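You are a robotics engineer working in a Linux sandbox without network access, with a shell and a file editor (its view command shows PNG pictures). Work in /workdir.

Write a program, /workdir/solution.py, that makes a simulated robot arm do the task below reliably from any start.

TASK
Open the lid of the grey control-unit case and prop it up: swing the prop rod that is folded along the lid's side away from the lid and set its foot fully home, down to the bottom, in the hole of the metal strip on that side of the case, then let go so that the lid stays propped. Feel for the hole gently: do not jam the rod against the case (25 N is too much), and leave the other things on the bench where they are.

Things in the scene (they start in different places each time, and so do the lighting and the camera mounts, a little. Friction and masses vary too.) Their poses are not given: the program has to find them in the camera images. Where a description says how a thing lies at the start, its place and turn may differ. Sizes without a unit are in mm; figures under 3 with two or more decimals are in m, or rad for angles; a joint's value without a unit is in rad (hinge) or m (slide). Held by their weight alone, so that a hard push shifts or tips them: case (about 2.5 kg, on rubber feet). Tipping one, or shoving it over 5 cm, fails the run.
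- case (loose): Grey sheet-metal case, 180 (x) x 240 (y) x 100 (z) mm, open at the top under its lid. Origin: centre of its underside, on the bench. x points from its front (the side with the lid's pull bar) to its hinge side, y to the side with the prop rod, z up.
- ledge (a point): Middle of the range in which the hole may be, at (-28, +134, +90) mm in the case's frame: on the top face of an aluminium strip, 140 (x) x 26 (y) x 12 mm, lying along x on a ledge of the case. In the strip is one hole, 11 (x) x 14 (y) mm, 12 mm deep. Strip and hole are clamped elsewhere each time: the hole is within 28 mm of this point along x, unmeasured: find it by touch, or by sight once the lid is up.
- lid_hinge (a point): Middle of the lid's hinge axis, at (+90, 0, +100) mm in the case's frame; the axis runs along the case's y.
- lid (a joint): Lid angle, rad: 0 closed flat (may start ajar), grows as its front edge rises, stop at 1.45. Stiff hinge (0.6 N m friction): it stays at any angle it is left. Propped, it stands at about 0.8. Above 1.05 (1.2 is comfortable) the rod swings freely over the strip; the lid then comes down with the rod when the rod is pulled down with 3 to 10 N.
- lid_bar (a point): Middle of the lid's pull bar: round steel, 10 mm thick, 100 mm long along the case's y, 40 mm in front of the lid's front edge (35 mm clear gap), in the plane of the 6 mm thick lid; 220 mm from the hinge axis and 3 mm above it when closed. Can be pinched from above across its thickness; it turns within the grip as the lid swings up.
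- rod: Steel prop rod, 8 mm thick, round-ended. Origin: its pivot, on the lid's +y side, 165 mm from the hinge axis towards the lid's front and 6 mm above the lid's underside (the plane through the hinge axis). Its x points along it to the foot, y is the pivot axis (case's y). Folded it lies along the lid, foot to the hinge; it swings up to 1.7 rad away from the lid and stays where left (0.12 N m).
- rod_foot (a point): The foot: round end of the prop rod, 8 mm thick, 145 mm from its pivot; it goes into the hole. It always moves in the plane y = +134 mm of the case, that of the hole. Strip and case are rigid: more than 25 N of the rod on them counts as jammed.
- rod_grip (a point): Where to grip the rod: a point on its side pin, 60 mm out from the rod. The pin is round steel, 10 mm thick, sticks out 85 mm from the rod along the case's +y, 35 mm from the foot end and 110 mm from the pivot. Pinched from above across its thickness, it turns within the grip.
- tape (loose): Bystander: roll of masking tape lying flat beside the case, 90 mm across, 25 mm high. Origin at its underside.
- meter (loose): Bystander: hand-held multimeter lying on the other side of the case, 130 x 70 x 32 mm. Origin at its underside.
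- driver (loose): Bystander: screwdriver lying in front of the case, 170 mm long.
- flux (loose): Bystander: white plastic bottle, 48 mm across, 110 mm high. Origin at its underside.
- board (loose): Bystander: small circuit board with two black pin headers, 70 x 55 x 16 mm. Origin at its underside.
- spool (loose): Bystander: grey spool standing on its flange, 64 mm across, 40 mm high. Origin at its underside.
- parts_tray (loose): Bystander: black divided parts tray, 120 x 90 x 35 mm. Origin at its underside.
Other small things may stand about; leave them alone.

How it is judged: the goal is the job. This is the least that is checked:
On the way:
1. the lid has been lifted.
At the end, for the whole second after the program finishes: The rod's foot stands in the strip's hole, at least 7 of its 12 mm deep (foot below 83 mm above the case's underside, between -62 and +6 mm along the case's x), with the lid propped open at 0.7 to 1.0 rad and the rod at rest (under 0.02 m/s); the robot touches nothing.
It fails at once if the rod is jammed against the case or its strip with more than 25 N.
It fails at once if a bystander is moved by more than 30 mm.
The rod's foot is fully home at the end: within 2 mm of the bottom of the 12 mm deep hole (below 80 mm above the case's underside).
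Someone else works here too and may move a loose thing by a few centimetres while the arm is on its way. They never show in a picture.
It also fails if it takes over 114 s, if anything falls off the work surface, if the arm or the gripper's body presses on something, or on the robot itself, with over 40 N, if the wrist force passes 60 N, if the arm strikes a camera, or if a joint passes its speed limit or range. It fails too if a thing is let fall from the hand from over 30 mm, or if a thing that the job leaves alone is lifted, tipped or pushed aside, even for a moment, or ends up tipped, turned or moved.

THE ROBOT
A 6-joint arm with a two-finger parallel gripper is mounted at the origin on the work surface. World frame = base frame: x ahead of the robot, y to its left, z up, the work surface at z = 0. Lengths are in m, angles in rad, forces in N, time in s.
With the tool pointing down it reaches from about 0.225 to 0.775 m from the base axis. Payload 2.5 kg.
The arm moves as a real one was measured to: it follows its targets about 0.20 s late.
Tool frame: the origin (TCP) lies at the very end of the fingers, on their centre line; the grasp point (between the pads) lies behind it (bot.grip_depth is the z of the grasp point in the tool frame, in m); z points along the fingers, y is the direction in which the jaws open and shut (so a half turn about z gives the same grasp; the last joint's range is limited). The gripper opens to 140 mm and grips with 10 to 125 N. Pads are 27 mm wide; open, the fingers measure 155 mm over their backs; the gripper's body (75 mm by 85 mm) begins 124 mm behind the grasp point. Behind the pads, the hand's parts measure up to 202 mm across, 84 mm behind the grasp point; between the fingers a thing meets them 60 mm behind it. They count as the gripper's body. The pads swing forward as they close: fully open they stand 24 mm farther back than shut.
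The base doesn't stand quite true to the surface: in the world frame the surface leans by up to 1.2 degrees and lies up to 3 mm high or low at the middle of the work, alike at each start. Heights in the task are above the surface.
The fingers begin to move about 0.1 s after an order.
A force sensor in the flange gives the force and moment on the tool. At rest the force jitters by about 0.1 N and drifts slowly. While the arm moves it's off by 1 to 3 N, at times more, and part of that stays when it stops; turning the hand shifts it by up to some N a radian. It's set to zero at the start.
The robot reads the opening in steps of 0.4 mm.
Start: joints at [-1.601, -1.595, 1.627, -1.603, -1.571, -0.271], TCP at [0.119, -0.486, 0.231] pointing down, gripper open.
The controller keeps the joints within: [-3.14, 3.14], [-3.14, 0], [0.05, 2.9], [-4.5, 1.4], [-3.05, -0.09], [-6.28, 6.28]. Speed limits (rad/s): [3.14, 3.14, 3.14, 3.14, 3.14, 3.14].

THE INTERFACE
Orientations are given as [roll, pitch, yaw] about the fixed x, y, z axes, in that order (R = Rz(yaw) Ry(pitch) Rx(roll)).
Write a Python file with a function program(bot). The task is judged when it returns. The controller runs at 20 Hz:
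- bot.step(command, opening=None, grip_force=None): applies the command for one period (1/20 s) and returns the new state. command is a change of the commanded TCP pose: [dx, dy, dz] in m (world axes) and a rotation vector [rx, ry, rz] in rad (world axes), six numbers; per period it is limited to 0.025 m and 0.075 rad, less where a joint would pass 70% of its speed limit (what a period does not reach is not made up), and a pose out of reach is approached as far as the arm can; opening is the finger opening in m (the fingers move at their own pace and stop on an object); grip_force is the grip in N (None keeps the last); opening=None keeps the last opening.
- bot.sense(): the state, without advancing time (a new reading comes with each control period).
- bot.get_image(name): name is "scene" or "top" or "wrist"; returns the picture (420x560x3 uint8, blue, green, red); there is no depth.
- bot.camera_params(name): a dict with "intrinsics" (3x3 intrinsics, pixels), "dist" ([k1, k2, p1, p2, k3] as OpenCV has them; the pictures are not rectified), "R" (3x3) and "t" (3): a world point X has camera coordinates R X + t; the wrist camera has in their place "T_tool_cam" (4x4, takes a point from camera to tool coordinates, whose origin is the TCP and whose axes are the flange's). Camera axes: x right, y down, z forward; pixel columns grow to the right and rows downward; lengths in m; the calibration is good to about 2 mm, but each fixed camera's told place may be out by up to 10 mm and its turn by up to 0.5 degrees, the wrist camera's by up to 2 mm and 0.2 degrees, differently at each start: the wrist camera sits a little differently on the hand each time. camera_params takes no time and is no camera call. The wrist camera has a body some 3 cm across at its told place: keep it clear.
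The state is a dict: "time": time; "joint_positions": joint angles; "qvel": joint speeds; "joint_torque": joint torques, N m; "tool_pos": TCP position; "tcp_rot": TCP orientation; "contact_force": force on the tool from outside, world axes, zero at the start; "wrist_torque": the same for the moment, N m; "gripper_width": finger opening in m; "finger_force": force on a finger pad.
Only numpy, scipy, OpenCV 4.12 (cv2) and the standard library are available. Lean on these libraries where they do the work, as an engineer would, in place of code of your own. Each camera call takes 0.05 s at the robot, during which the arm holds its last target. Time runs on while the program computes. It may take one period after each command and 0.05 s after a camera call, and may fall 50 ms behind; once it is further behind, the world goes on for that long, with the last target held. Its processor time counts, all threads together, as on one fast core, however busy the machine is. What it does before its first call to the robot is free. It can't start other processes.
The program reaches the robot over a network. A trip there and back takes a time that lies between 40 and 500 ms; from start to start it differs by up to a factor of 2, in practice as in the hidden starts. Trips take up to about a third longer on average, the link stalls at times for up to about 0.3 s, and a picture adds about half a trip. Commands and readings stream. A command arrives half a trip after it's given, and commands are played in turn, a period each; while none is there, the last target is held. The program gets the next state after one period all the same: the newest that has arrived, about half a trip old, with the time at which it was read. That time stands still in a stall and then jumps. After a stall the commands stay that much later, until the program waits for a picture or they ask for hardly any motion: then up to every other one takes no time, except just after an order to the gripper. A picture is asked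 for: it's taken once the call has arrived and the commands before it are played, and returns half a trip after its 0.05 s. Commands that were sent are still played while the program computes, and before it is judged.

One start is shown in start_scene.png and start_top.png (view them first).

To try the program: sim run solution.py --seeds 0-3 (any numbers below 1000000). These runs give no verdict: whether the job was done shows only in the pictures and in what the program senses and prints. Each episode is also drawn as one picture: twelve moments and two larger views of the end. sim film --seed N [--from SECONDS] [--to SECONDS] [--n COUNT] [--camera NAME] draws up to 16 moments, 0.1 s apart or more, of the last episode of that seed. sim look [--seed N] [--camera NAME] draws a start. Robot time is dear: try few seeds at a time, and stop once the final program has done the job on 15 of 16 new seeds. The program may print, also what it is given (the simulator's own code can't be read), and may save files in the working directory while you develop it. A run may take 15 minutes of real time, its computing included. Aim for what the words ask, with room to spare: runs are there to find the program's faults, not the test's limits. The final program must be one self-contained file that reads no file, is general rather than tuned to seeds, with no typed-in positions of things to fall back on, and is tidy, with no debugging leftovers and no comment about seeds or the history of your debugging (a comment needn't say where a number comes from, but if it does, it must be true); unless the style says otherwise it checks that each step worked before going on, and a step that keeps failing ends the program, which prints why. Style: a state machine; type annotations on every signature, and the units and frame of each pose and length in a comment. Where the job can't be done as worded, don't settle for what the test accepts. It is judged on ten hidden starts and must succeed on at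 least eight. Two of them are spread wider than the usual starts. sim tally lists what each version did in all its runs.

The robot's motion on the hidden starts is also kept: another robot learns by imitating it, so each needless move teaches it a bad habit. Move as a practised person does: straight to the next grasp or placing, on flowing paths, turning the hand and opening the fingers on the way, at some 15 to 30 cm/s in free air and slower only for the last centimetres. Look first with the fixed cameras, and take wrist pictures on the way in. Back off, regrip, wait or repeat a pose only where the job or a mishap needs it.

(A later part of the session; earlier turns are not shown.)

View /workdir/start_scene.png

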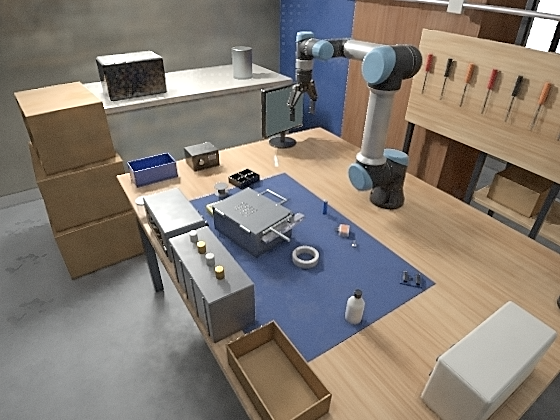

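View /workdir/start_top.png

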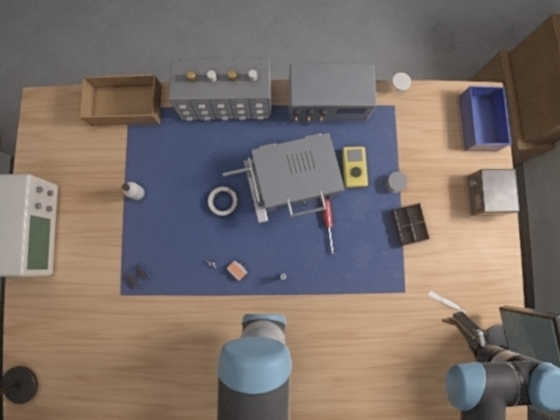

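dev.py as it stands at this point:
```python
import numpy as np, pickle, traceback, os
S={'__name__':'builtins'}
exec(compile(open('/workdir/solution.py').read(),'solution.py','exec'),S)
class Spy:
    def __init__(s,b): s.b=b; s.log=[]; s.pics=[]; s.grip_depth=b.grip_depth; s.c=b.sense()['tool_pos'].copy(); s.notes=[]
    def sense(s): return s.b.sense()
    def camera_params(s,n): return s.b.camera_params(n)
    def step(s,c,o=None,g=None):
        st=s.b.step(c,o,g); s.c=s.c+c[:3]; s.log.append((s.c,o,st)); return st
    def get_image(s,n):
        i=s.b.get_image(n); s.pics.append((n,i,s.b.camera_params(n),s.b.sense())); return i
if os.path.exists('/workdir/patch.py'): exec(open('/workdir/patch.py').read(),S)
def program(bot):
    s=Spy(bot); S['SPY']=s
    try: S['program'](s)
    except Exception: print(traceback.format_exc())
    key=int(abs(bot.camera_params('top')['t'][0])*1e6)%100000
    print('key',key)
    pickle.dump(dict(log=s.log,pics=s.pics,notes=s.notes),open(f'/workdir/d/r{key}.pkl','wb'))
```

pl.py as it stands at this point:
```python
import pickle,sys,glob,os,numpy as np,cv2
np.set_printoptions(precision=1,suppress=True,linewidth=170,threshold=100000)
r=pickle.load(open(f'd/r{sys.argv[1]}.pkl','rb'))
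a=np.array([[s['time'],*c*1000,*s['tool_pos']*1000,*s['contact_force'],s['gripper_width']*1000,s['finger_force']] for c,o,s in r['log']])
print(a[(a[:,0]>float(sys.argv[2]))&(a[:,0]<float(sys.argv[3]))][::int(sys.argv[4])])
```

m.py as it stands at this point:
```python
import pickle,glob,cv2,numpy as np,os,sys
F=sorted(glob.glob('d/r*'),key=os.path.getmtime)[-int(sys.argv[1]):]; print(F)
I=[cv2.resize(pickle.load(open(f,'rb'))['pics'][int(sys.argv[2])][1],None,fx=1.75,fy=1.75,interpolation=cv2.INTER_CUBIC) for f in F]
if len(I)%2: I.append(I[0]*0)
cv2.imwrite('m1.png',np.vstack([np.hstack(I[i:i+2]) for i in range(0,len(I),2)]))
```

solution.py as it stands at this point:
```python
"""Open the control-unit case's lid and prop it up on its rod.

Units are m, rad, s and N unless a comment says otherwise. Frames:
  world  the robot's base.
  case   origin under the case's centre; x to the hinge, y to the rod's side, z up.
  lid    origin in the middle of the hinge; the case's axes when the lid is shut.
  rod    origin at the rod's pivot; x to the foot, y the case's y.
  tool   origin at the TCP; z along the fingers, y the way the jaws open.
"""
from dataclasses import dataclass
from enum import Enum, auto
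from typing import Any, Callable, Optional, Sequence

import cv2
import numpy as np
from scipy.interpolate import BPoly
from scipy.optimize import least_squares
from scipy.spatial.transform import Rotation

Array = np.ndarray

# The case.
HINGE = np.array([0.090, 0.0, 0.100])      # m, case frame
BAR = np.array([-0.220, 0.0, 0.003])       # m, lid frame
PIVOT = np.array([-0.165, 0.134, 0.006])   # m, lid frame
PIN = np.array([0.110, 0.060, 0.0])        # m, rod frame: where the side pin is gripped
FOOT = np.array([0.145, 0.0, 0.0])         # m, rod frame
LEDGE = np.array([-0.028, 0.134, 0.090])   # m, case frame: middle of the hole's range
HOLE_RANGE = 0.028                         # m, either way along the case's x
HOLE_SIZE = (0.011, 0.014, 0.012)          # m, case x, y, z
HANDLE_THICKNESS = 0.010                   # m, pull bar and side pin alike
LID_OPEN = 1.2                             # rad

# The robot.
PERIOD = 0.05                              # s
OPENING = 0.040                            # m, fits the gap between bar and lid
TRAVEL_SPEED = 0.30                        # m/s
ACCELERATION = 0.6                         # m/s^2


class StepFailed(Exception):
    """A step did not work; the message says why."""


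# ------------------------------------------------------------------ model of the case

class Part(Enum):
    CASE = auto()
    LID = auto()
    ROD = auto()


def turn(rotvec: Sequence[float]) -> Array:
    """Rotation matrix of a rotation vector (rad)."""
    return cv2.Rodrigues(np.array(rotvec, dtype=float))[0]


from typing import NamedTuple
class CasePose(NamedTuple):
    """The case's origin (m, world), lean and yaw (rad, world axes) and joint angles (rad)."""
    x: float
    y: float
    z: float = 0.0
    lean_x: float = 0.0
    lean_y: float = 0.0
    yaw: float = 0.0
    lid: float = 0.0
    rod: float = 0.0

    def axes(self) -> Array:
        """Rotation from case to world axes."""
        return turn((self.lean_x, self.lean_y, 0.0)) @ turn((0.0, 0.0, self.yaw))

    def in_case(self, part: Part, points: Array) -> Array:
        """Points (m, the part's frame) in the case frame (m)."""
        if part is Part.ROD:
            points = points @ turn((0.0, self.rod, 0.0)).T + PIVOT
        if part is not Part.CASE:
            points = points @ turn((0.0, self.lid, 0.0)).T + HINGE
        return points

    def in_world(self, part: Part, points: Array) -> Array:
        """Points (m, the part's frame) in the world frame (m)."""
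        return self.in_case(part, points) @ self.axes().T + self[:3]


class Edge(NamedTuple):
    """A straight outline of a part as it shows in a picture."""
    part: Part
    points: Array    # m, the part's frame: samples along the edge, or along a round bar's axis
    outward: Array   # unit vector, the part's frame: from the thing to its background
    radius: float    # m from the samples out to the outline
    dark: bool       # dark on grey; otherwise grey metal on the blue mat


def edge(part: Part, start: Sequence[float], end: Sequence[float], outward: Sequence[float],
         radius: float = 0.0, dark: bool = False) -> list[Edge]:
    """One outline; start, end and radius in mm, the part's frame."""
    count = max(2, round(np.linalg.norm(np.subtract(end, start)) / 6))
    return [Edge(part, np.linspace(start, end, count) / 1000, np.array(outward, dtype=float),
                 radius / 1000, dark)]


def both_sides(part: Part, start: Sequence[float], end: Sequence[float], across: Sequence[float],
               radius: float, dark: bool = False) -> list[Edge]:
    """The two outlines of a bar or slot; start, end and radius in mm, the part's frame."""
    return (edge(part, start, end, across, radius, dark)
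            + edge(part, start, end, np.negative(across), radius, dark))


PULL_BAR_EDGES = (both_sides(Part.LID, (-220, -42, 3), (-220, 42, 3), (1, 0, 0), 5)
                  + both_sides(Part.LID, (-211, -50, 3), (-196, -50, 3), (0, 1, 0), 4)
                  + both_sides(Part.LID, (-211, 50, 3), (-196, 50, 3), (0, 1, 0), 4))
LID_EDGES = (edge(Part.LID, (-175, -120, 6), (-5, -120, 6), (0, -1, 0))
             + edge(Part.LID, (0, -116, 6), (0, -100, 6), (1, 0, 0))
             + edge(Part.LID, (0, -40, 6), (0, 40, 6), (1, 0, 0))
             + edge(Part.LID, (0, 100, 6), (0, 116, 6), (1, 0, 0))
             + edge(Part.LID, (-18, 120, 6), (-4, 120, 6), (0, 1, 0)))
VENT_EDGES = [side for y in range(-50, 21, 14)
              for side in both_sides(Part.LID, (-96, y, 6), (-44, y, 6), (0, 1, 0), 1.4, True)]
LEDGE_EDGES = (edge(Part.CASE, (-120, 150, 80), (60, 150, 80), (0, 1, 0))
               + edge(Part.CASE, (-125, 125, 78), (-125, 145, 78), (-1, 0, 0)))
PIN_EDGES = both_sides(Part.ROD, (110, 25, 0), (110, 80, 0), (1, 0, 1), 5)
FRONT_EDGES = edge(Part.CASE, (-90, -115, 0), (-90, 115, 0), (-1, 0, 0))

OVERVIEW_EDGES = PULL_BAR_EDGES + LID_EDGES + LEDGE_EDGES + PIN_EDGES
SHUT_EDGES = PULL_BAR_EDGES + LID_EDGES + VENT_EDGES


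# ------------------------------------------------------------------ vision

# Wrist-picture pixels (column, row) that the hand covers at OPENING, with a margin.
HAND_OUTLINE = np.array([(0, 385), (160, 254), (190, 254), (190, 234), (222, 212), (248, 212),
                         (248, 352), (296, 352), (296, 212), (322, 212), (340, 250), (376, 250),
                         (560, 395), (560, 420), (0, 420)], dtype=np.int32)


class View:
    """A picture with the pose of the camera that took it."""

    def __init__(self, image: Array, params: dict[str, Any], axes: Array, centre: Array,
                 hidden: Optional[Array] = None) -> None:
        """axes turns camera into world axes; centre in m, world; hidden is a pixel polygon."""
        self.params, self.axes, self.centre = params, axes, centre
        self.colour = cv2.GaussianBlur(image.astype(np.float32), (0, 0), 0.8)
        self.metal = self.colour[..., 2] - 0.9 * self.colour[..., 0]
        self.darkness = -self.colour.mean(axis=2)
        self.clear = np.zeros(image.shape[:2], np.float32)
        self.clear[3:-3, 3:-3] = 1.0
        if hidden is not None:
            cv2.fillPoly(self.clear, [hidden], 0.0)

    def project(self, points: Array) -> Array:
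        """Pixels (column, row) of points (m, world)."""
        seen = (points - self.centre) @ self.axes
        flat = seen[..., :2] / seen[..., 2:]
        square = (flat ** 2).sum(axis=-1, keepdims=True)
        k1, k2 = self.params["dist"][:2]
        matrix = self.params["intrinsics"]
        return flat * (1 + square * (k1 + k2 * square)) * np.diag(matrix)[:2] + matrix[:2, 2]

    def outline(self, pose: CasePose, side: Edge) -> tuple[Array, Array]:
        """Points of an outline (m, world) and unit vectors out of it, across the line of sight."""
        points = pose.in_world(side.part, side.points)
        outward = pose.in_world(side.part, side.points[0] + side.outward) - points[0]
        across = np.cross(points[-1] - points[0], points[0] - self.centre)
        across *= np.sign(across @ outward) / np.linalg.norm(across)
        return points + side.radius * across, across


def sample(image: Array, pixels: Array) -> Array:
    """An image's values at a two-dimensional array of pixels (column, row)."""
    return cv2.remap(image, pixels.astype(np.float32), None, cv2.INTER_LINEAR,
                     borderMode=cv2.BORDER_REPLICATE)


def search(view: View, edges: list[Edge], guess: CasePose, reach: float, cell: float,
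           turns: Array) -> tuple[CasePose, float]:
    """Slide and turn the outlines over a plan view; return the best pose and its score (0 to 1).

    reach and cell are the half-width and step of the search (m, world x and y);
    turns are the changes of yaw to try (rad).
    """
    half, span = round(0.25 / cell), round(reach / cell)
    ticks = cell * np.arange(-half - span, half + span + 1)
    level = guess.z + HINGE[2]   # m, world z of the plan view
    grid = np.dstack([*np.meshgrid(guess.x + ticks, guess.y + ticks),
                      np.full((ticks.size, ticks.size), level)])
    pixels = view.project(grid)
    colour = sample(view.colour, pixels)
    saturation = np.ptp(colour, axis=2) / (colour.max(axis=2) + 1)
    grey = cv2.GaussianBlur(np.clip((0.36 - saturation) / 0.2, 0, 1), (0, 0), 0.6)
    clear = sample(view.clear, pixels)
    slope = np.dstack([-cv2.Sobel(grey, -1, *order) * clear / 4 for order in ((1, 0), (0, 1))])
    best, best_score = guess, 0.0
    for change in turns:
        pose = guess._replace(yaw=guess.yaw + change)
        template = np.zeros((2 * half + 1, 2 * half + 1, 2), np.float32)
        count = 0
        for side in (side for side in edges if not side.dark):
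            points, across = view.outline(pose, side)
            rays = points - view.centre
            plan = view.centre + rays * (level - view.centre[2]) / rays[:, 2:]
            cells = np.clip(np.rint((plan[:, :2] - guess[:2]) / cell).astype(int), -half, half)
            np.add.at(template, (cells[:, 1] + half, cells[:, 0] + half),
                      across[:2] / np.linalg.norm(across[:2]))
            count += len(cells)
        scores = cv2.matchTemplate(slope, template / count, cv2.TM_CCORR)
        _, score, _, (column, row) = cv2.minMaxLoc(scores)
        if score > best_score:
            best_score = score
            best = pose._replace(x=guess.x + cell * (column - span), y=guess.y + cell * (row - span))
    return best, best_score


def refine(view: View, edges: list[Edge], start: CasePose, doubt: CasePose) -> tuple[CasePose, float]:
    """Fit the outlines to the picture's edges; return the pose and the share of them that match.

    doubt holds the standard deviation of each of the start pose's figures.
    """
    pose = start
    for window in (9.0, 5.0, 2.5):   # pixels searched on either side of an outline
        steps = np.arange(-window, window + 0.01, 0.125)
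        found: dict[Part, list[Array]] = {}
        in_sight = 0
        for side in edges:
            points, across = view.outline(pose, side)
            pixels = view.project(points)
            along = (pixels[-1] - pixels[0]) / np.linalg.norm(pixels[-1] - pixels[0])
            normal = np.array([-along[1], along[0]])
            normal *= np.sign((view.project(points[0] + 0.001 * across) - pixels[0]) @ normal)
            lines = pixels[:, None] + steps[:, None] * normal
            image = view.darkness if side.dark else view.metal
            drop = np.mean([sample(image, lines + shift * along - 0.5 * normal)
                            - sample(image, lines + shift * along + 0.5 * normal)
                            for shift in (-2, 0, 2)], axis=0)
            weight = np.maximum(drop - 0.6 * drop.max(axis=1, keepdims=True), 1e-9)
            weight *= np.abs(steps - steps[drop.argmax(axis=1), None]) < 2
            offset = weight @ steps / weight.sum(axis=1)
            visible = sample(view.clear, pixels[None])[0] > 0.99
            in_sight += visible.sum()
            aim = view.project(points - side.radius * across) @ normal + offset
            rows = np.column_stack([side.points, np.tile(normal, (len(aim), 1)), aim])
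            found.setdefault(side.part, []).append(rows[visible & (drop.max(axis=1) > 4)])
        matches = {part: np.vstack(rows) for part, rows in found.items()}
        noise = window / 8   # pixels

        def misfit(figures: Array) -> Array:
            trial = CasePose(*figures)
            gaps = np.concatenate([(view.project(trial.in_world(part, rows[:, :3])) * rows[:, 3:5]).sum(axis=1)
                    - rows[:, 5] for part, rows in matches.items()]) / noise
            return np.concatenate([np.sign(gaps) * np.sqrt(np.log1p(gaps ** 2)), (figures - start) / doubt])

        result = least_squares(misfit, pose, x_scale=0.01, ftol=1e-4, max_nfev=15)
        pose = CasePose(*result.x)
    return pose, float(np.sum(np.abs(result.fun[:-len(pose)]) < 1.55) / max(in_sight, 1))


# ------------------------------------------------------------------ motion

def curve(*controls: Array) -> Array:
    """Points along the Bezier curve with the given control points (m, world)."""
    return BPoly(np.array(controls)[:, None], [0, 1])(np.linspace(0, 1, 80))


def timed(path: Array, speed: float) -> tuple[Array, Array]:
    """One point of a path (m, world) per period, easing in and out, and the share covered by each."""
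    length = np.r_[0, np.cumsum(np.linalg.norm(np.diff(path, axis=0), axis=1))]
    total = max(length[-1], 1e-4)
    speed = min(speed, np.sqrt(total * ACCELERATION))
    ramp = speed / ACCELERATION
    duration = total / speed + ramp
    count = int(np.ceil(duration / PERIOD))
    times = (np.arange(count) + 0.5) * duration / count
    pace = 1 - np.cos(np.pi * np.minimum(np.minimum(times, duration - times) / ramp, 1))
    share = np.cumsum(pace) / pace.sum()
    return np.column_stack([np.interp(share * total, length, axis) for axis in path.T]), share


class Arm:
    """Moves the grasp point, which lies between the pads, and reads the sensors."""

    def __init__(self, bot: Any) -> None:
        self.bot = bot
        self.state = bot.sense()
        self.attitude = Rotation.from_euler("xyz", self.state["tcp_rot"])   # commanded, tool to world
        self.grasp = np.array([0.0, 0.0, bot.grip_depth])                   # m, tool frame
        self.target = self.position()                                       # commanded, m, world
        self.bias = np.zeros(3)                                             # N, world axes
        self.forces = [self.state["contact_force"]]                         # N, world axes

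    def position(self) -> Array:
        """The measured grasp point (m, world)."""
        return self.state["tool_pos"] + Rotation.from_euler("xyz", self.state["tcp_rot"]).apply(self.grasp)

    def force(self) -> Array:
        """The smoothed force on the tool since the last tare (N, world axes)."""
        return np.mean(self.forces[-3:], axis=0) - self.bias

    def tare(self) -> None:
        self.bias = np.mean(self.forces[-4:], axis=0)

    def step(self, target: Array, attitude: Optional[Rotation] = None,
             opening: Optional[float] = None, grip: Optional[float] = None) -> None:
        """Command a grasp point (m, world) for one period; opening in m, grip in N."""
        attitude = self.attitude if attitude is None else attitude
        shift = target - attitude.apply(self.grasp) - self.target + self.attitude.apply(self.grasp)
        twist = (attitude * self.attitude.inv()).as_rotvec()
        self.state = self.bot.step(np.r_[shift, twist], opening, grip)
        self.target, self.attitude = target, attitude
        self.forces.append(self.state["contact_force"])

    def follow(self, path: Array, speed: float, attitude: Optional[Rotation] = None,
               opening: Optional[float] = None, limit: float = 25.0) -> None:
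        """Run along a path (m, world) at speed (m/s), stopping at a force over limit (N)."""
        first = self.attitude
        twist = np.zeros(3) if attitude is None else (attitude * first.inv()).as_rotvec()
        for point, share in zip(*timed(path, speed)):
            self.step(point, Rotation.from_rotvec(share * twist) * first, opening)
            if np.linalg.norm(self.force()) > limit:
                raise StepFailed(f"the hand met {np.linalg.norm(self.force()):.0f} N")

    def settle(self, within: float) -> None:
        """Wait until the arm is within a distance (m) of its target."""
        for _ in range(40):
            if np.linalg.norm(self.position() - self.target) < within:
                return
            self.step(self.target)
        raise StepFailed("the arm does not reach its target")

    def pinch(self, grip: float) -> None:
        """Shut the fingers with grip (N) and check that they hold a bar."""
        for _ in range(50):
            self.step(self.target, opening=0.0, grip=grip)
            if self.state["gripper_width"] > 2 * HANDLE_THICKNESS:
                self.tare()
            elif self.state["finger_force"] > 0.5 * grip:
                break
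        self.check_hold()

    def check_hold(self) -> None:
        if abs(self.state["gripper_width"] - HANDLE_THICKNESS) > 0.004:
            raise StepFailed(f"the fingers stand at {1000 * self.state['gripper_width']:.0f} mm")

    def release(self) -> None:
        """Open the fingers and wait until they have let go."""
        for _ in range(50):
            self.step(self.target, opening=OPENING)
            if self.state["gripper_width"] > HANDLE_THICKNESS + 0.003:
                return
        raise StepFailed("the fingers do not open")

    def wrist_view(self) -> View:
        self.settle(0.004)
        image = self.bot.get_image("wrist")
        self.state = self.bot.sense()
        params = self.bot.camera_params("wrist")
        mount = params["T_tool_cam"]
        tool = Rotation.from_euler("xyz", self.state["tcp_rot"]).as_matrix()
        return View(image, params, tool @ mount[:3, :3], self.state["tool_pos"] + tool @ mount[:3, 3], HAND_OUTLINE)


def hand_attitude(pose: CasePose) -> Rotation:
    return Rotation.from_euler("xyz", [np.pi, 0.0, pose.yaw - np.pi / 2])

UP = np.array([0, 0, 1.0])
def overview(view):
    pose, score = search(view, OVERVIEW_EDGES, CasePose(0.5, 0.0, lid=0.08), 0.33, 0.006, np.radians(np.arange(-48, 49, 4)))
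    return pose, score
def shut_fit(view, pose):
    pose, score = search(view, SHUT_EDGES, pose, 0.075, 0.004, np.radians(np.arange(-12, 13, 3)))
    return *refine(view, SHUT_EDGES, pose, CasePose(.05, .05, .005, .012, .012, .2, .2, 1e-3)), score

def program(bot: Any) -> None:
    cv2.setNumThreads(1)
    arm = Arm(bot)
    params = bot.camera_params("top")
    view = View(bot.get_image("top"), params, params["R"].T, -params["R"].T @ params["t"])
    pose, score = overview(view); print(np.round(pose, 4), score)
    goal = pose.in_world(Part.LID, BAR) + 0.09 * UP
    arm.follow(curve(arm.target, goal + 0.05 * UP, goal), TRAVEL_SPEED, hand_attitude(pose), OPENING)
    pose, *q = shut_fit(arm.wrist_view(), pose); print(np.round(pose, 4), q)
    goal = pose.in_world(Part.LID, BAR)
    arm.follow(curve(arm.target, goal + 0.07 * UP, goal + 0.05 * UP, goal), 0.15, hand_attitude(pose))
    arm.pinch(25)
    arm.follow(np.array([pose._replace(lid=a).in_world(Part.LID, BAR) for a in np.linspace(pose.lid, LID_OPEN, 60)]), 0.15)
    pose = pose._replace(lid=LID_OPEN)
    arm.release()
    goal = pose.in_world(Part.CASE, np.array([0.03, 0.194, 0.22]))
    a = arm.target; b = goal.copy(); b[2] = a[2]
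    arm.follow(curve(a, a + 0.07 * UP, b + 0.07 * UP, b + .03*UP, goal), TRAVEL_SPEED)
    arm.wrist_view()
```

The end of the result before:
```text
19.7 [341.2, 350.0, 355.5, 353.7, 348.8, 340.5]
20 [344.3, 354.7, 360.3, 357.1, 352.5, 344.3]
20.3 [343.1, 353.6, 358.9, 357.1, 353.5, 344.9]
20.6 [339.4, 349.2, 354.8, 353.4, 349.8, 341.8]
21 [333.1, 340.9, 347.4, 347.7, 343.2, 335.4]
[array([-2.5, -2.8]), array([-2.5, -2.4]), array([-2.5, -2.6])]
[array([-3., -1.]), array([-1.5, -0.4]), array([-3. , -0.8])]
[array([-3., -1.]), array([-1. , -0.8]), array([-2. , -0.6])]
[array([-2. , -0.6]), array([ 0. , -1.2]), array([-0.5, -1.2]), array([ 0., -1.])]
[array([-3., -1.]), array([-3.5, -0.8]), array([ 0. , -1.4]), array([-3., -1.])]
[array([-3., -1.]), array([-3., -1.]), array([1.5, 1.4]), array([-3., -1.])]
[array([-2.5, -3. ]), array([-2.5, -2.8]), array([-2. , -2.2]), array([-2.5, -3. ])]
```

```bash
cd /workdir; cat > solution.py <<'E'
"""Open the control-unit case's lid and prop it up on its rod.

The top camera finds the case. A wrist picture on the way to each grasp fixes the case's pose by
fitting its outlines, and the second one shows the hole. The foot is then seated by touch.

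Units are m, rad, s and N unless a comment says otherwise. Frames:
  world  the robot's base.
  case   origin under the case's centre; x to the hinge, y to the rod's side, z up.
  lid    origin in the middle of the hinge; the case's axes when the lid is shut.
  rod    origin at the rod's pivot; x to the foot, y the case's y.
  tool   origin at the TCP; z along the fingers, y the way the jaws open.
"""
from collections import Counter
from enum import Enum, auto
from typing import Any, Callable, NamedTuple, Optional, Sequence

import cv2
import numpy as np
from scipy.interpolate import BPoly
from scipy.optimize import least_squares
from scipy.spatial.transform import Rotation

Array = np.ndarray
UP = np.array([0.0, 0.0, 1.0])

# The case.
HINGE = np.array([0.090, 0.0, 0.100])       # m, case frame
BAR = np.array([-0.220, 0.0, 0.003])        # m, lid frame
PIVOT = np.array([-0.165, 0.134, 0.006])    # m, lid frame
PIN = np.array([0.110, 0.060, 0.0])         # m, rod frame: where the side pin is gripped
FOOT = np.array([0.145, 0.0, 0.0])          # m, rod frame
LEDGE = np.array([-0.028, 0.134, 0.090])    # m, case frame: middle of the hole's range
HOLE_RANGE = 0.028                          # m, either way along the case's x
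HOLE_SIZE = (0.011, 0.014)                  # m, along the case's x and y
HOLE_DEPTH = 0.012                          # m, along the case's z
HANDLE_THICKNESS = 0.010                    # m, pull bar and side pin alike
LID_OPEN = 1.2                              # rad: where the lid is lifted to
LID_FREE = 1.08                             # rad: least angle at which the rod is swung

# The robot.
PERIOD = 0.05                               # s
MID_REACH = 0.5                             # m, world x: middle of the arm's reach
OPENING = 0.040                             # m, tool y: a finger fits between bar and lid
BAR_GRIP, PIN_GRIP = 15.0, 15.0             # N: light, so that the steel turns between the pads
TRAVEL_SPEED = 0.30                         # m/s in free air
REACH_SPEED = 0.15                          # m/s down to a grasp
WORK_SPEED = 0.13                           # m/s with the lid or the rod in hand
FEEL_SPEED = 0.005                          # m/s into the hole
ACCELERATION = 0.6                          # m/s^2
COMPLIANCE = 0.0002                         # m/s given way per N of side force
FORCE_NOISE = 1.5                           # N of side force that is ignored
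SEAT_FORCE = 6.0                            # N with which the foot is pressed home
FORCE_LIMIT = 22.0                          # N at which a move is given up
BAR_LOOKOUT = 0.090                         # m, world z: grasp point over the bar for its picture
ROD_LOOKOUT = np.array([0.030, 0.194, 0.220])   # m, case frame: grasp point for the hole's picture
TRIES = 3                                   # failures of one step that end the program


class StepFailed(Exception):
    """A step did not work; the message says why."""


# ---------------------------------------------------------------------------- model of the case

class Part(Enum):
    """The rigid parts of the case, each with the frame of the same name."""
    CASE = auto()
    LID = auto()
    ROD = auto()


def turn(rotvec: Sequence[float]) -> Array:
    """Rotation matrix of a rotation vector (rad)."""
    return cv2.Rodrigues(np.array(rotvec, dtype=float))[0]


def unit(vector: Array) -> Array:
    """The vector scaled to length one."""
    return vector / max(np.linalg.norm(vector), 1e-12)


class CasePose(NamedTuple):
    """The case's origin (m, world), lean and yaw (rad, world axes) and joint angles (rad)."""
    x: float
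    y: float
    z: float = 0.0
    lean_x: float = 0.0
    lean_y: float = 0.0
    yaw: float = 0.0
    lid: float = 0.0
    rod: float = 0.0

    def axes(self) -> Array:
        """Rotation from case to world axes."""
        return turn((self.lean_x, self.lean_y, 0.0)) @ turn((0.0, 0.0, self.yaw))

    def in_case(self, part: Part, points: Array) -> Array:
        """Points (m, the part's frame) in the case frame (m)."""
        if part is Part.ROD:
            points = points @ turn((0.0, self.rod, 0.0)).T + PIVOT
        if part is not Part.CASE:
            points = points @ turn((0.0, self.lid, 0.0)).T + HINGE
        return points

    def in_world(self, part: Part, points: Array) -> Array:
        """Points (m, the part's frame) in the world frame (m)."""
        return self.in_case(part, points) @ self.axes().T + self[:3]

    def from_world(self, point: Array) -> Array:
        """A point (m, world) in the case frame (m)."""
        return (point - self[:3]) @ self.axes()

    def with_bar_at(self, place: Array) -> "CasePose":
        """This pose with the lid turned so that its bar points at place (m, case frame)."""
        x, _, z = place - HINGE
        return self._replace(lid=np.arctan2(z, -x) - np.arctan2(BAR[2], -BAR[0]))

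    def with_rod_at(self, point: Array, place: Array) -> "CasePose":
        """This pose with lid and rod turned to bring point (m, rod frame) to place (m, case)."""
        x, _, z = place - HINGE
        span, upper, lower = np.hypot(x, z), np.hypot(PIVOT[0], PIVOT[2]), point[0]
        at_hinge, at_pivot = np.arccos(np.clip(
            [(upper ** 2 + span ** 2 - lower ** 2) / (2 * upper * span),
             (upper ** 2 + lower ** 2 - span ** 2) / (2 * upper * lower)], -1, 1))
        skew = np.arctan2(PIVOT[2], -PIVOT[0])
        return self._replace(lid=np.arctan2(z, -x) + at_hinge - skew, rod=at_pivot + skew)


class Edge(NamedTuple):
    """A straight outline of a part as it shows in a picture."""
    part: Part
    points: Array    # m, the part's frame: samples along the edge, or along a round bar's axis
    outward: Array   # direction in the part's frame, from the thing to its background
    radius: float    # m from the samples out to the outline
    dark: bool       # dark on grey; otherwise grey metal on the coloured bench


def edge(part: Part, start: Sequence[float], end: Sequence[float], outward: Sequence[float],
         radius: float = 0.0, dark: bool = False) -> list[Edge]:
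    """One outline; start, end and radius in mm, the part's frame."""
    count = max(3, round(np.linalg.norm(np.subtract(end, start)) / 6))
    return [Edge(part, np.linspace(start, end, count) / 1000, np.array(outward, dtype=float),
                 radius / 1000, dark)]


def both_sides(part: Part, start: Sequence[float], end: Sequence[float], across: Sequence[float],
               radius: float, dark: bool = False) -> list[Edge]:
    """The two outlines of a bar or slot; start, end and radius in mm, the part's frame."""
    return (edge(part, start, end, across, radius, dark)
            + edge(part, start, end, np.negative(across), radius, dark))


BAR_EDGES = (both_sides(Part.LID, (-220, -42, 3), (-220, 42, 3), (1, 0, 1), 5)
             + both_sides(Part.LID, (-211, -50, 3), (-196, -50, 3), (0, 1, 0), 4)
             + both_sides(Part.LID, (-211, 50, 3), (-196, 50, 3), (0, 1, 0), 4))
BACK_EDGES = (edge(Part.LID, (0, -116, 6), (0, -100, 6), (1, 0, 0.5))
              + edge(Part.LID, (0, -40, 6), (0, 40, 6), (1, 0, 0.5))
              + edge(Part.LID, (0, 100, 6), (0, 116, 6), (1, 0, 0.5)))
SIDE_EDGES = (edge(Part.LID, (-175, -120, 6), (-5, -120, 6), (0, -1, 0))
              + edge(Part.LID, (-18, 120, 6), (-4, 120, 6), (0, 1, 0)))
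VENT_EDGES = [side for y in range(-50, 21, 14)
              for side in both_sides(Part.LID, (-96, y, 6), (-44, y, 6), (0, 1, 0), 1.4, True)]
RIM_EDGES = edge(Part.CASE, (-90, 10, 100), (-90, 115, 100), (-1, 0, 0))
LEDGE_EDGES = (edge(Part.CASE, (-120, 150, 82), (60, 150, 82), (0, 1, 0))
               + edge(Part.CASE, (-121, 120, 78), (-102, 120, 78), (0, -1, 0))
               + edge(Part.CASE, (-126, 124, 78), (-126, 145, 78), (-1, 0, 0)))
PIN_EDGES = both_sides(Part.ROD, (110, 20, 0), (110, 80, 0), (1, 0, 2), 5)
PIVOT_EDGES = both_sides(Part.LID, (-165, 126, 6), (-165, 138, 6), (1, 0, 1), 7, True)

OVERVIEW_EDGES = BAR_EDGES + BACK_EDGES + SIDE_EDGES + LEDGE_EDGES + PIN_EDGES
SHUT_EDGES = BAR_EDGES + BACK_EDGES + SIDE_EDGES + VENT_EDGES
OPEN_EDGES = BACK_EDGES + RIM_EDGES + LEDGE_EDGES + PIN_EDGES + PIVOT_EDGES

# Standard deviations of a pose before its fit, in the units and frames of CasePose.
SHUT_DOUBT = CasePose(0.05, 0.05, 0.005, 0.012, 0.012, 0.2, 0.2, 0.001)
OPEN_DOUBT = CasePose(0.02, 0.02, 0.0002, 0.001, 0.001, 0.1, 0.05, 0.1)


# --------------------------------------------------------------------------------------- vision

# Wrist-picture pixels (column, row) that the hand covers at OPENING, with a margin.
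HAND_OUTLINE = np.array([(0, 385), (160, 254), (190, 254), (190, 234), (222, 212), (248, 212),
                         (248, 352), (296, 352), (296, 212), (322, 212), (340, 250), (376, 250),
                         (560, 395), (560, 420), (0, 420)], dtype=np.int32)
# Outlines of one fingertip at OPENING (mm, tool frame); the other is its mirror image in y.
FINGER_EDGES = [((11, 20, -1), (-11, 20, -1)), ((11, 27, -1), (11, 27, -35)),
                ((11, 21, -1), (11, 26, -1))]


class Camera(NamedTuple):
    """A lens and its pose in some frame: axes (camera to that frame) and centre (m)."""
    params: dict[str, Any]
    axes: Array
    centre: Array

    def project(self, points: Array) -> Array:
        """Pixels (column, row) of points (m, the frame that the camera's pose is given in)."""
        seen = (points - self.centre) @ self.axes
        flat = seen[..., :2] / seen[..., 2:]
        square = (flat ** 2).sum(axis=-1, keepdims=True)
        k1, k2 = self.params["dist"][:2]
        matrix = self.params["intrinsics"]
        return flat * (1 + square * (k1 + k2 * square)) * np.diag(matrix)[:2] + matrix[:2, 2]


class Picture:
    """An image and the layers in which edges are sought."""

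    def __init__(self, image: Array, hidden: Optional[Array] = None) -> None:
        """hidden is a polygon of pixels (column, row) that do not show the bench."""
        self.colour = cv2.GaussianBlur(image.astype(np.float32), (0, 0), 0.8)
        self.metal = self.colour[..., 2] - 0.9 * self.colour[..., 0]
        self.darkness = -cv2.cvtColor(self.colour, cv2.COLOR_BGR2GRAY)
        self.clear = np.zeros(image.shape[:2], np.float32)
        self.clear[3:-3, 3:-3] = 1.0
        if hidden is not None:
            cv2.fillPoly(self.clear, [hidden], 0.0)


def sample(image: Array, pixels: Array) -> Array:
    """An image's values at a two-dimensional array of pixels (column, row)."""
    return cv2.remap(image, pixels.astype(np.float32), None, cv2.INTER_LINEAR,
                     borderMode=cv2.BORDER_REPLICATE)


def level_grid(centre: Sequence[float], cell: float, half_x: int, half_y: int) -> Array:
    """Points a cell (m) apart around centre (m, any frame): columns along x, rows along y."""
    x, y = np.meshgrid(np.arange(-half_x, half_x + 1), np.arange(-half_y, half_y + 1))
    return cell * np.dstack([x, y, np.zeros_like(x)]) + centre


def outline(camera: Camera, pose: CasePose, side: Edge) -> tuple[Array, Array]:
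    """Points of an outline (m, world) and the direction out of it, across the line of sight."""
    points = pose.in_world(side.part, side.points)
    outward = pose.in_world(side.part, side.points[0] + side.outward) - points[0]
    across = unit(np.cross(points[-1] - points[0], points[0] - camera.centre))
    across *= np.sign(across @ outward)
    return points + side.radius * across, across


def search(picture: Picture, camera: Camera, edges: list[Edge], guesses: list[CasePose],
           reach: float, cell: float) -> tuple[CasePose, float]:
    """Slide each guess's outlines over a plan view; return the best pose and its score (0 to 1).

    The guesses share one origin; reach and cell are the search's half-width and step (m, world).
    """
    half, span = round(0.25 / cell), round(reach / cell)
    middle = guesses[0][:3] + HINGE[2] * UP   # m, world
    grid = level_grid(middle, cell, half + span, half + span)
    pixels = camera.project(grid)
    colour, clear = sample(picture.colour, pixels), sample(picture.clear, pixels)
    saturation = np.ptp(colour, axis=2) / (colour.max(axis=2) + 1)
    grey = cv2.GaussianBlur(np.clip((0.36 - saturation) / 0.2, 0, 1), (0, 0), 0.6)
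    slope = np.dstack([-cv2.Sobel(grey, -1, *order) * clear / 4 for order in ((1, 0), (0, 1))])
    solid = np.minimum(2 * cv2.blur(grey, (half // 2, half // 2)), 1)[half:-half, half:-half]
    best, best_score = guesses[0], 0.0
    for pose in guesses:
        template = np.zeros((2 * half + 1, 2 * half + 1, 2), np.float32)
        count = 0
        for side in (side for side in edges if not side.dark):
            points, across = outline(camera, pose, side)
            rays = points - camera.centre
            plan = camera.centre + rays * (middle[2] - camera.centre[2]) / rays[:, 2:]
            cells = np.clip(np.rint((plan - middle) / cell).astype(int), -half, half) + half
            np.add.at(template, (cells[:, 1], cells[:, 0]), unit(across[:2]))
            count += len(cells)
        scores = cv2.matchTemplate(slope, template / count, cv2.TM_CCORR) * solid
        _, score, _, (column, row) = cv2.minMaxLoc(scores)
        if score > best_score:
            x, y, _ = grid[row + half, column + half]
            best, best_score = pose._replace(x=x, y=y), score
    return best, best_score


def match_edges(picture: Picture, camera: Camera, edges: list[Edge], pose: CasePose,
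                window: float) -> tuple[dict[Part, Array], int]:
    """Find the picture's edge within window (pixels) of each outline sample.

    Returns rows of [sample (m, the part's frame), edge normal, where the sample should show along
    that normal (pixels)] for each part, and the number of samples in sight.
    """
    steps = np.arange(-window, window + 0.01, 0.125)
    found: dict[Part, list[Array]] = {}
    in_sight = 0
    for side in edges:
        points, across = outline(camera, pose, side)
        pixels = camera.project(points)
        along = unit(pixels[-1] - pixels[0])
        normal = np.array([-along[1], along[0]])
        normal *= np.sign((camera.project(points[0] + 0.001 * across) - pixels[0]) @ normal)
        lines = pixels[:, None] + steps[:, None] * normal
        layer = picture.darkness if side.dark else picture.metal
        drop = np.mean([sample(layer, lines + shift * along - 0.5 * normal)
                        - sample(layer, lines + shift * along + 0.5 * normal)
                        for shift in (-2, 0, 2)], axis=0)
        weight = np.maximum(drop - 0.6 * drop.max(axis=1, keepdims=True), 1e-9)
        weight *= np.abs(steps - steps[drop.argmax(axis=1), None]) < 2
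        aim = (camera.project(points - side.radius * across) @ normal
               + weight @ steps / weight.sum(axis=1))
        visible = sample(picture.clear, pixels[None])[0] > 0.99
        in_sight += int(visible.sum())
        rows = np.column_stack([side.points, np.tile(normal, (len(aim), 1)), aim])
        found.setdefault(side.part, []).append(rows[visible & (drop.max(axis=1) > 4)])
    return {part: np.vstack(rows) for part, rows in found.items()}, in_sight


def refine(picture: Picture, camera: Camera, edges: list[Edge], start: CasePose,
           doubt: CasePose) -> CasePose:
    """Fit the outlines to the picture's edges, from a start pose with the given doubt."""

    def gaps(figures: Array, matches: dict[Part, Array]) -> Array:
        """Distances (pixels) from the outline samples to their edges."""
        trial = CasePose(*figures)
        return np.concatenate([
            (camera.project(trial.in_world(part, rows[:, :3])) * rows[:, 3:5]).sum(axis=1)
            - rows[:, 5] for part, rows in matches.items()])

    def misfit(figures: Array, matches: dict[Part, Array], noise: float) -> Array:
        """Residuals: a Cauchy loss on the edges (noise in pixels), a plain one on the pose."""
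        scaled = gaps(figures, matches) / noise
        return np.r_[np.sign(scaled) * np.sqrt(np.log1p(scaled ** 2)), (figures - start) / doubt]

    pose = start
    for window in (12.0, 6.0, 4.0, 2.5):   # pixels
        matches, in_sight = match_edges(picture, camera, edges, pose, window)
        pose = CasePose(*least_squares(misfit, pose, x_scale=0.01, ftol=1e-3, max_nfev=15,
                                       args=(matches, window / 7)).x)
    matched = np.sum(np.abs(gaps(np.array(pose), matches)) < 1.2)
    if matched < max(0.6 * in_sight, 40):
        raise StepFailed(f"only {matched} of {in_sight} outline points fit the wrist picture")
    return pose


def find_hole(picture: Picture, camera: Camera, pose: CasePose) -> Array:
    """The middle of the hole's mouth (m, case frame): the dark rectangle in the strip."""
    cell, margin = 0.00025, 0.003   # m, case frame
    half = np.rint((np.array(HOLE_SIZE) / 2 + margin) / cell).astype(int)
    span = np.rint(np.array([HOLE_RANGE + margin, margin]) / cell).astype(int)
    mouth = (np.abs(level_grid((0, 0, 0), cell, *half)[..., :2]) < np.array(HOLE_SIZE) / 2 - 0.0005)
    grid = level_grid(LEDGE, cell, *(half + span))
    strip = sample(picture.darkness, camera.project(pose.in_world(Part.CASE, grid)))
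    scores = cv2.matchTemplate(strip, mouth.all(axis=2).astype(np.float32), cv2.TM_CCOEFF_NORMED)
    _, score, _, (column, row) = cv2.minMaxLoc(scores)
    if score < 0.6:
        raise StepFailed("the hole does not show in the wrist picture")
    return np.array([grid[row + half[1], column + half[0], 0], LEDGE[1], LEDGE[2]])


class WristCamera:
    """Takes wrist pictures, and corrects the camera's told place by where the fingertips show."""

    def __init__(self, bot: Any) -> None:
        self.bot = bot
        params = bot.camera_params("wrist")
        mount = np.asarray(params["T_tool_cam"])
        self.told = Camera(params, mount[:3, :3], mount[:3, 3])                   # tool frame
        self.shifts = level_grid((0, 0, 0), 0.0002, 16, 16).reshape(-1, 1, 3)     # m, tool frame
        self.votes = np.zeros(len(self.shifts))

    def sideways_error(self, picture: Picture) -> float:
        """How far things seem displaced along the jaws (m, tool y), from all pictures so far."""
        for ends in FINGER_EDGES:
            for mirror in (-1, 1):
                points = np.linspace(*ends, 16) * (1, mirror, 1) / 1000   # m, tool frame
                pixels = self.told.project(points + self.shifts)
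                run = pixels[0, -1] - pixels[0, 0]
                normal = 0.6 * unit(np.array([-run[1], run[0]]))
                contrast = np.linalg.norm(sample(picture.colour, pixels + normal)
                                          - sample(picture.colour, pixels - normal), axis=2)
                self.votes += np.sqrt(contrast).mean(axis=1) * np.linalg.norm(run)
        return float(self.shifts[self.votes.argmax(), 0, 1])

    def look(self) -> tuple[Picture, Camera]:
        """A picture from the resting hand, and the camera posed in the world frame."""
        picture = Picture(self.bot.get_image("wrist"), HAND_OUTLINE)
        state = self.bot.sense()
        tool = Rotation.from_euler("xyz", state["tcp_rot"]).as_matrix()
        centre = self.told.centre - (0.0, self.sideways_error(picture), 0.0)   # m, tool frame
        return picture, Camera(self.told.params, tool @ self.told.axes,
                               state["tool_pos"] + tool @ centre)


# --------------------------------------------------------------------------------------- motion

def curve(*controls: Sequence[float]) -> Array:
    """Points along a Bezier curve, in the units and frame of its control points."""
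    return BPoly(np.array(controls)[:, None], [0, 1])(np.linspace(0, 1, 80))


def timed(path: Array, speed: float) -> tuple[Array, Array]:
    """One point of a path (m, world) per period at speed (m/s), eased; and the shares covered."""
    length = np.r_[0, np.cumsum(np.linalg.norm(np.diff(path, axis=0), axis=1))]
    total = max(length[-1], 1e-4)
    speed = min(speed, np.sqrt(total * ACCELERATION))
    ramp = speed / ACCELERATION
    duration = total / speed + ramp
    count = int(np.ceil(duration / PERIOD))
    times = (np.arange(count) + 0.5) * duration / count
    pace = 1 - np.cos(np.pi * np.minimum(np.minimum(times, duration - times) / ramp, 1))
    share = np.cumsum(pace) / pace.sum()
    return np.column_stack([np.interp(share * total, length, axis) for axis in path.T]), share


def give_way(force: Array) -> Array:
    """The shift (m) with which the hand yields to a side force (N) in one period; same axes."""
    return COMPLIANCE * PERIOD * max(np.linalg.norm(force) - FORCE_NOISE, 0.0) * unit(force)


class Arm:
    """Moves the grasp point, which lies between the pads, and reads the sensors."""

    def __init__(self, bot: Any) -> None:
        self.bot = bot
        self.state = bot.sense()
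        self.grasp = np.array([0.0, 0.0, bot.grip_depth])                   # m, tool frame
        self.target = self.position()                                       # commanded; m, world
        self.attitude = Rotation.from_euler("xyz", self.state["tcp_rot"])   # commanded; in world
        self.forces = [self.state["contact_force"]]                         # N, world axes
        self.bias = np.zeros(3)                                             # N, world axes

    def position(self) -> Array:
        """The measured grasp point (m, world)."""
        tool = Rotation.from_euler("xyz", self.state["tcp_rot"])
        return self.state["tool_pos"] + tool.apply(self.grasp)

    def force(self) -> Array:
        """The smoothed force on the tool since the last tare (N, world axes)."""
        return np.mean(self.forces[-2:], axis=0) - self.bias

    def tare(self) -> None:
        """Take the present force as zero; the hand must be touching nothing."""
        self.bias = np.median(self.forces[-5:], axis=0)

    def step(self, target: Array, attitude: Optional[Rotation] = None,
             opening: Optional[float] = None, grip: Optional[float] = None) -> None:
        """Command a grasp point (m, world) for one period; opening in m, grip in N."""
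        attitude = self.attitude if attitude is None else attitude
        shift = target - attitude.apply(self.grasp) - self.target + self.attitude.apply(self.grasp)
        twist = (attitude * self.attitude.inv()).as_rotvec()
        self.state = self.bot.step(np.r_[shift, twist], opening, grip)
        self.target, self.attitude = target, attitude
        self.forces.append(self.state["contact_force"])

    def check_force(self) -> None:
        """On too much force, call the lagging arm back to where it felt it, and give up."""
        force = np.linalg.norm(self.force())
        if force > FORCE_LIMIT:
            place = self.position()
            count = int(np.linalg.norm(place - self.target) / 0.02) + 1   # steps of under 0.02 m
            for point in np.linspace(self.target, place, count + 1)[1:]:
                self.step(point)
            raise StepFailed(f"the hand met a force of {force:.0f} N")

    def move(self, path: Array, speed: float, attitude: Rotation) -> None:
        """Take the empty hand along a path (m, world) at speed (m/s), turning it on the way."""
        first = self.attitude
        twist = (attitude * first.inv()).as_rotvec()
        for point, share in zip(*timed(path, speed)):
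            self.step(point, Rotation.from_rotvec(share * twist) * first, OPENING)
            self.check_force()

    def lead(self, path: Array, bound: Callable[[Array], Array]) -> None:
        """Lead a hinged thing along a path (m, world), yielding where its joints hold it.

        bound gives, for a point of the path, the directions in which it is held (rows, world axes).
        """
        offset = np.zeros(3)   # m, world
        for point in timed(path, WORK_SPEED)[0]:
            held = bound(point)
            offset = offset + give_way(held @ self.force()) @ held
            self.step(point + offset)
            self.check_force()
            self.check_hold()

    def settle(self, within: float) -> None:
        """Let the lagging arm come within a distance (m) of its target."""
        for _ in range(40):
            if np.linalg.norm(self.position() - self.target) < within:
                return
            self.step(self.target)
            self.check_force()
        raise StepFailed("the arm does not reach its target")

    def pinch(self, grip: float) -> None:
        """Shut the fingers with grip (N) as the arm arrives, and check that they hold."""
        self.settle(0.008)
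        for _ in range(50):
            self.step(self.target, opening=0.0, grip=grip)
            if self.state["gripper_width"] > 2 * HANDLE_THICKNESS:
                self.tare()
            elif self.state["finger_force"] > 0.5 * grip and self.holds():
                return
        self.check_hold()

    def holds(self) -> bool:
        """Whether the fingers stand as they do on the bar or the pin."""
        return abs(self.state["gripper_width"] - HANDLE_THICKNESS) < 0.004

    def check_hold(self) -> None:
        """Give up unless the bar or the pin is between the fingers."""
        if not self.holds():
            raise StepFailed(f"no hold: fingers at {1000 * self.state['gripper_width']:.0f} mm")

    def release(self) -> None:
        """Open the fingers, and see that they have let go."""
        for _ in range(50):
            self.step(self.target, opening=OPENING)
            if self.state["gripper_width"] > 1.3 * HANDLE_THICKNESS:
                return
        raise StepFailed("the fingers do not open")


# -------------------------------------------------------------------------------- state machine

class State(Enum):
    """The steps of the job, in their usual order."""
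    FIND_CASE = auto()
    SIGHT_BAR = auto()
    GRIP_BAR = auto()
    LIFT_LID = auto()
    SIGHT_ROD = auto()
    GRIP_PIN = auto()
    SWING_ROD = auto()
    SEAT_FOOT = auto()
    WITHDRAW = auto()
    DONE = auto()


class Job:
    """One method per state: it returns the next state or raises StepFailed."""

    def __init__(self, bot: Any) -> None:
        self.bot = bot
        self.arm = Arm(bot)
        self.wrist = WristCamera(bot)
        self.pose: CasePose
        self.hole: Array   # m, case frame: middle of the hole's mouth

    def attitude(self) -> Rotation:
        """The hand pointing down with its jaws along the case's x (tool to world)."""
        return Rotation.from_euler("xyz", [np.pi, 0.0, self.pose.yaw - np.pi / 2])

    def sight(self, edges: list[Edge], doubt: CasePose,
              lids: Sequence[float] = (0.0,)) -> tuple[Picture, Camera]:
        """Find the case afresh in a wrist picture; lids are changes of lid angle to try (rad)."""
        self.arm.settle(0.003)
        picture, camera = self.wrist.look()
        self.arm.tare()
        guesses = [self.pose._replace(yaw=self.pose.yaw + yaw, lid=self.pose.lid + lid)
                   for yaw in np.linspace(-0.25, 0.25, 11) for lid in lids]
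        rough, _ = search(picture, camera, edges, guesses, reach=0.08, cell=0.004)
        self.pose = refine(picture, camera, edges, rough, doubt)
        return picture, camera

    def reach_down(self, goal: Array, grip: float) -> None:
        """Come down over a handle at goal (m, world) and pinch it with grip (N)."""
        start = self.arm.target
        drop = (start[2] - goal[2]) * UP
        self.arm.move(curve(start, goal + 0.9 * drop, goal + 0.7 * drop, goal), REACH_SPEED,
                      self.attitude())
        self.arm.pinch(grip)

    def find_case(self) -> State:
        params = self.bot.camera_params("top")
        axes = np.asarray(params["R"]).T
        guesses = [CasePose(MID_REACH, 0.0, yaw=yaw, lid=0.08) for yaw in np.linspace(-0.8, 0.8, 25)]
        self.pose, score = search(Picture(self.bot.get_image("top")),
                                  Camera(params, axes, -axes @ params["t"]),
                                  OVERVIEW_EDGES, guesses, reach=0.33, cell=0.006)
        if score < 0.15:
            raise StepFailed("the case does not show in the top picture")
        return State.SIGHT_BAR

    def sight_bar(self) -> State:
        goal = self.pose.in_world(Part.LID, BAR) + BAR_LOOKOUT * UP
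        self.arm.move(curve(self.arm.target, goal + 0.05 * UP, goal), TRAVEL_SPEED, self.attitude())
        self.sight(SHUT_EDGES, SHUT_DOUBT, (-0.03, 0.12))
        return State.GRIP_BAR

    def grip_bar(self) -> State:
        self.reach_down(self.pose.in_world(Part.LID, BAR), BAR_GRIP)
        return State.LIFT_LID

    def lift_lid(self) -> State:
        arc = np.array([self.pose._replace(lid=angle).in_world(Part.LID, BAR)
                        for angle in np.linspace(self.pose.lid, LID_OPEN, 60)])
        hinge, along = self.pose.in_world(Part.CASE, HINGE), self.pose.axes()[:, 1]
        self.arm.lead(arc, lambda point: np.array([unit(point - hinge), along]))
        self.arm.settle(0.012)
        self.arm.release()
        self.pose = self.pose.with_bar_at(self.pose.from_world(self.arm.position()))
        return State.SIGHT_ROD

    def sight_rod(self) -> State:
        start, goal = self.arm.target, self.pose.in_world(Part.CASE, ROD_LOOKOUT)
        above = np.r_[goal[:2], start[2]]
        self.arm.move(curve(start, start + 0.06 * UP, above + 0.06 * UP, goal), TRAVEL_SPEED,
                      self.attitude())
        self.hole = find_hole(*self.sight(OPEN_EDGES, OPEN_DOUBT), self.pose)
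        return State.GRIP_PIN

    def grip_pin(self) -> State:
        self.reach_down(self.pose.in_world(Part.ROD, PIN), PIN_GRIP)
        return State.SWING_ROD

    def swing_rod(self) -> State:
        high, low = (self.pose.with_rod_at(FOOT, self.hole + height * UP) for height in (0.03, 0.004))
        unfolded = self.pose._replace(rod=max(self.pose.rod, 0.3))
        path = np.array([CasePose(*figures).in_world(Part.ROD, PIN)
                         for figures in curve(self.pose, unfolded, high, low)])
        self.arm.lead(path, lambda point: self.pose.axes().T[1:2])
        self.pose = low
        return State.SEAT_FOOT

    def held_foot(self, grasp: Array) -> Array:
        """Where the foot is (m, case frame) with the pin held at grasp (m, world)."""
        return self.pose.with_rod_at(PIN, self.pose.from_world(grasp)).in_case(Part.ROD, FOOT)

    def seat_foot(self) -> State:
        arm = self.arm
        offset = arm.target - self.pose.in_world(Part.ROD, PIN)
        aim = self.pose.in_case(Part.ROD, FOOT)
        drags = [arm.force()]
        pressed = 0
        for _ in range(240):
            depth = self.hole[2] - self.held_foot(arm.position())[2]
            if depth < -0.001:
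                drags.append(arm.force())
            touch = (arm.force() - np.median(drags[-8:], axis=0)) @ self.pose.axes()
            slant = self.pose.lid + self.pose.rod - np.pi / 2
            side, _, push = touch @ turn((0.0, slant, 0.0))
            aim = aim + give_way(np.array([side, 0, 0])) - FEEL_SPEED * PERIOD * np.clip(2 * (1 - push / SEAT_FORCE), -1, 1) * UP
            self.pose = self.pose.with_rod_at(FOOT, aim)
            arm.step(self.pose.in_world(Part.ROD, PIN) + offset)
            print(np.round([arm.state['time'], 1000*aim[0], 90-1000*aim[2], 1000*depth, side, push, *arm.force()], 1))
            arm.check_force()
            pressed = pressed + 1 if push > 0.6 * SEAT_FORCE else 0
            if pressed > 8 or depth > .02:
                break
        return State.WITHDRAW

    def withdraw(self) -> State:
        self.arm.release()
        self.arm.move(curve(self.arm.target, self.arm.target + 0.08 * UP), REACH_SPEED, self.attitude())
        self.pose = self.pose.with_rod_at(FOOT, self.hole - HOLE_DEPTH * UP)
        self.sight(OPEN_EDGES, OPEN_DOUBT)
        print('foot', self.pose.in_case(Part.ROD, FOOT), self.hole)
        return State.DONE


def program(bot: Any) -> None:
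    cv2.setNumThreads(1)
    job = Job(bot)
    state = State.FIND_CASE
    while state is not State.DONE:
        state = getattr(job, state.name.lower())()
E
cat > patch.py <<'E'
np.set_printoptions(precision=4,suppress=True,linewidth=170)
def _w(name,owner=None):
    f=getattr(owner,name) if owner else globals()[name]
    def g(*a,**k):
        r=f(*a,**k); print(f"{SPY.sense()['time']:.1f}",name,np.array(r)); return r
    setattr(owner,name,g) if owner else globals().__setitem__(name,g)
_w('refine');_w('find_hole');_w('sideways_error',WristCamera)
E
sim run dev.py --seeds 1; k=$(ls -t d | head -1 | tr -dc 0-9); python3 pl.py $k 5 30 2 | cut -c1-110;  python3 m.py 1 -1
```

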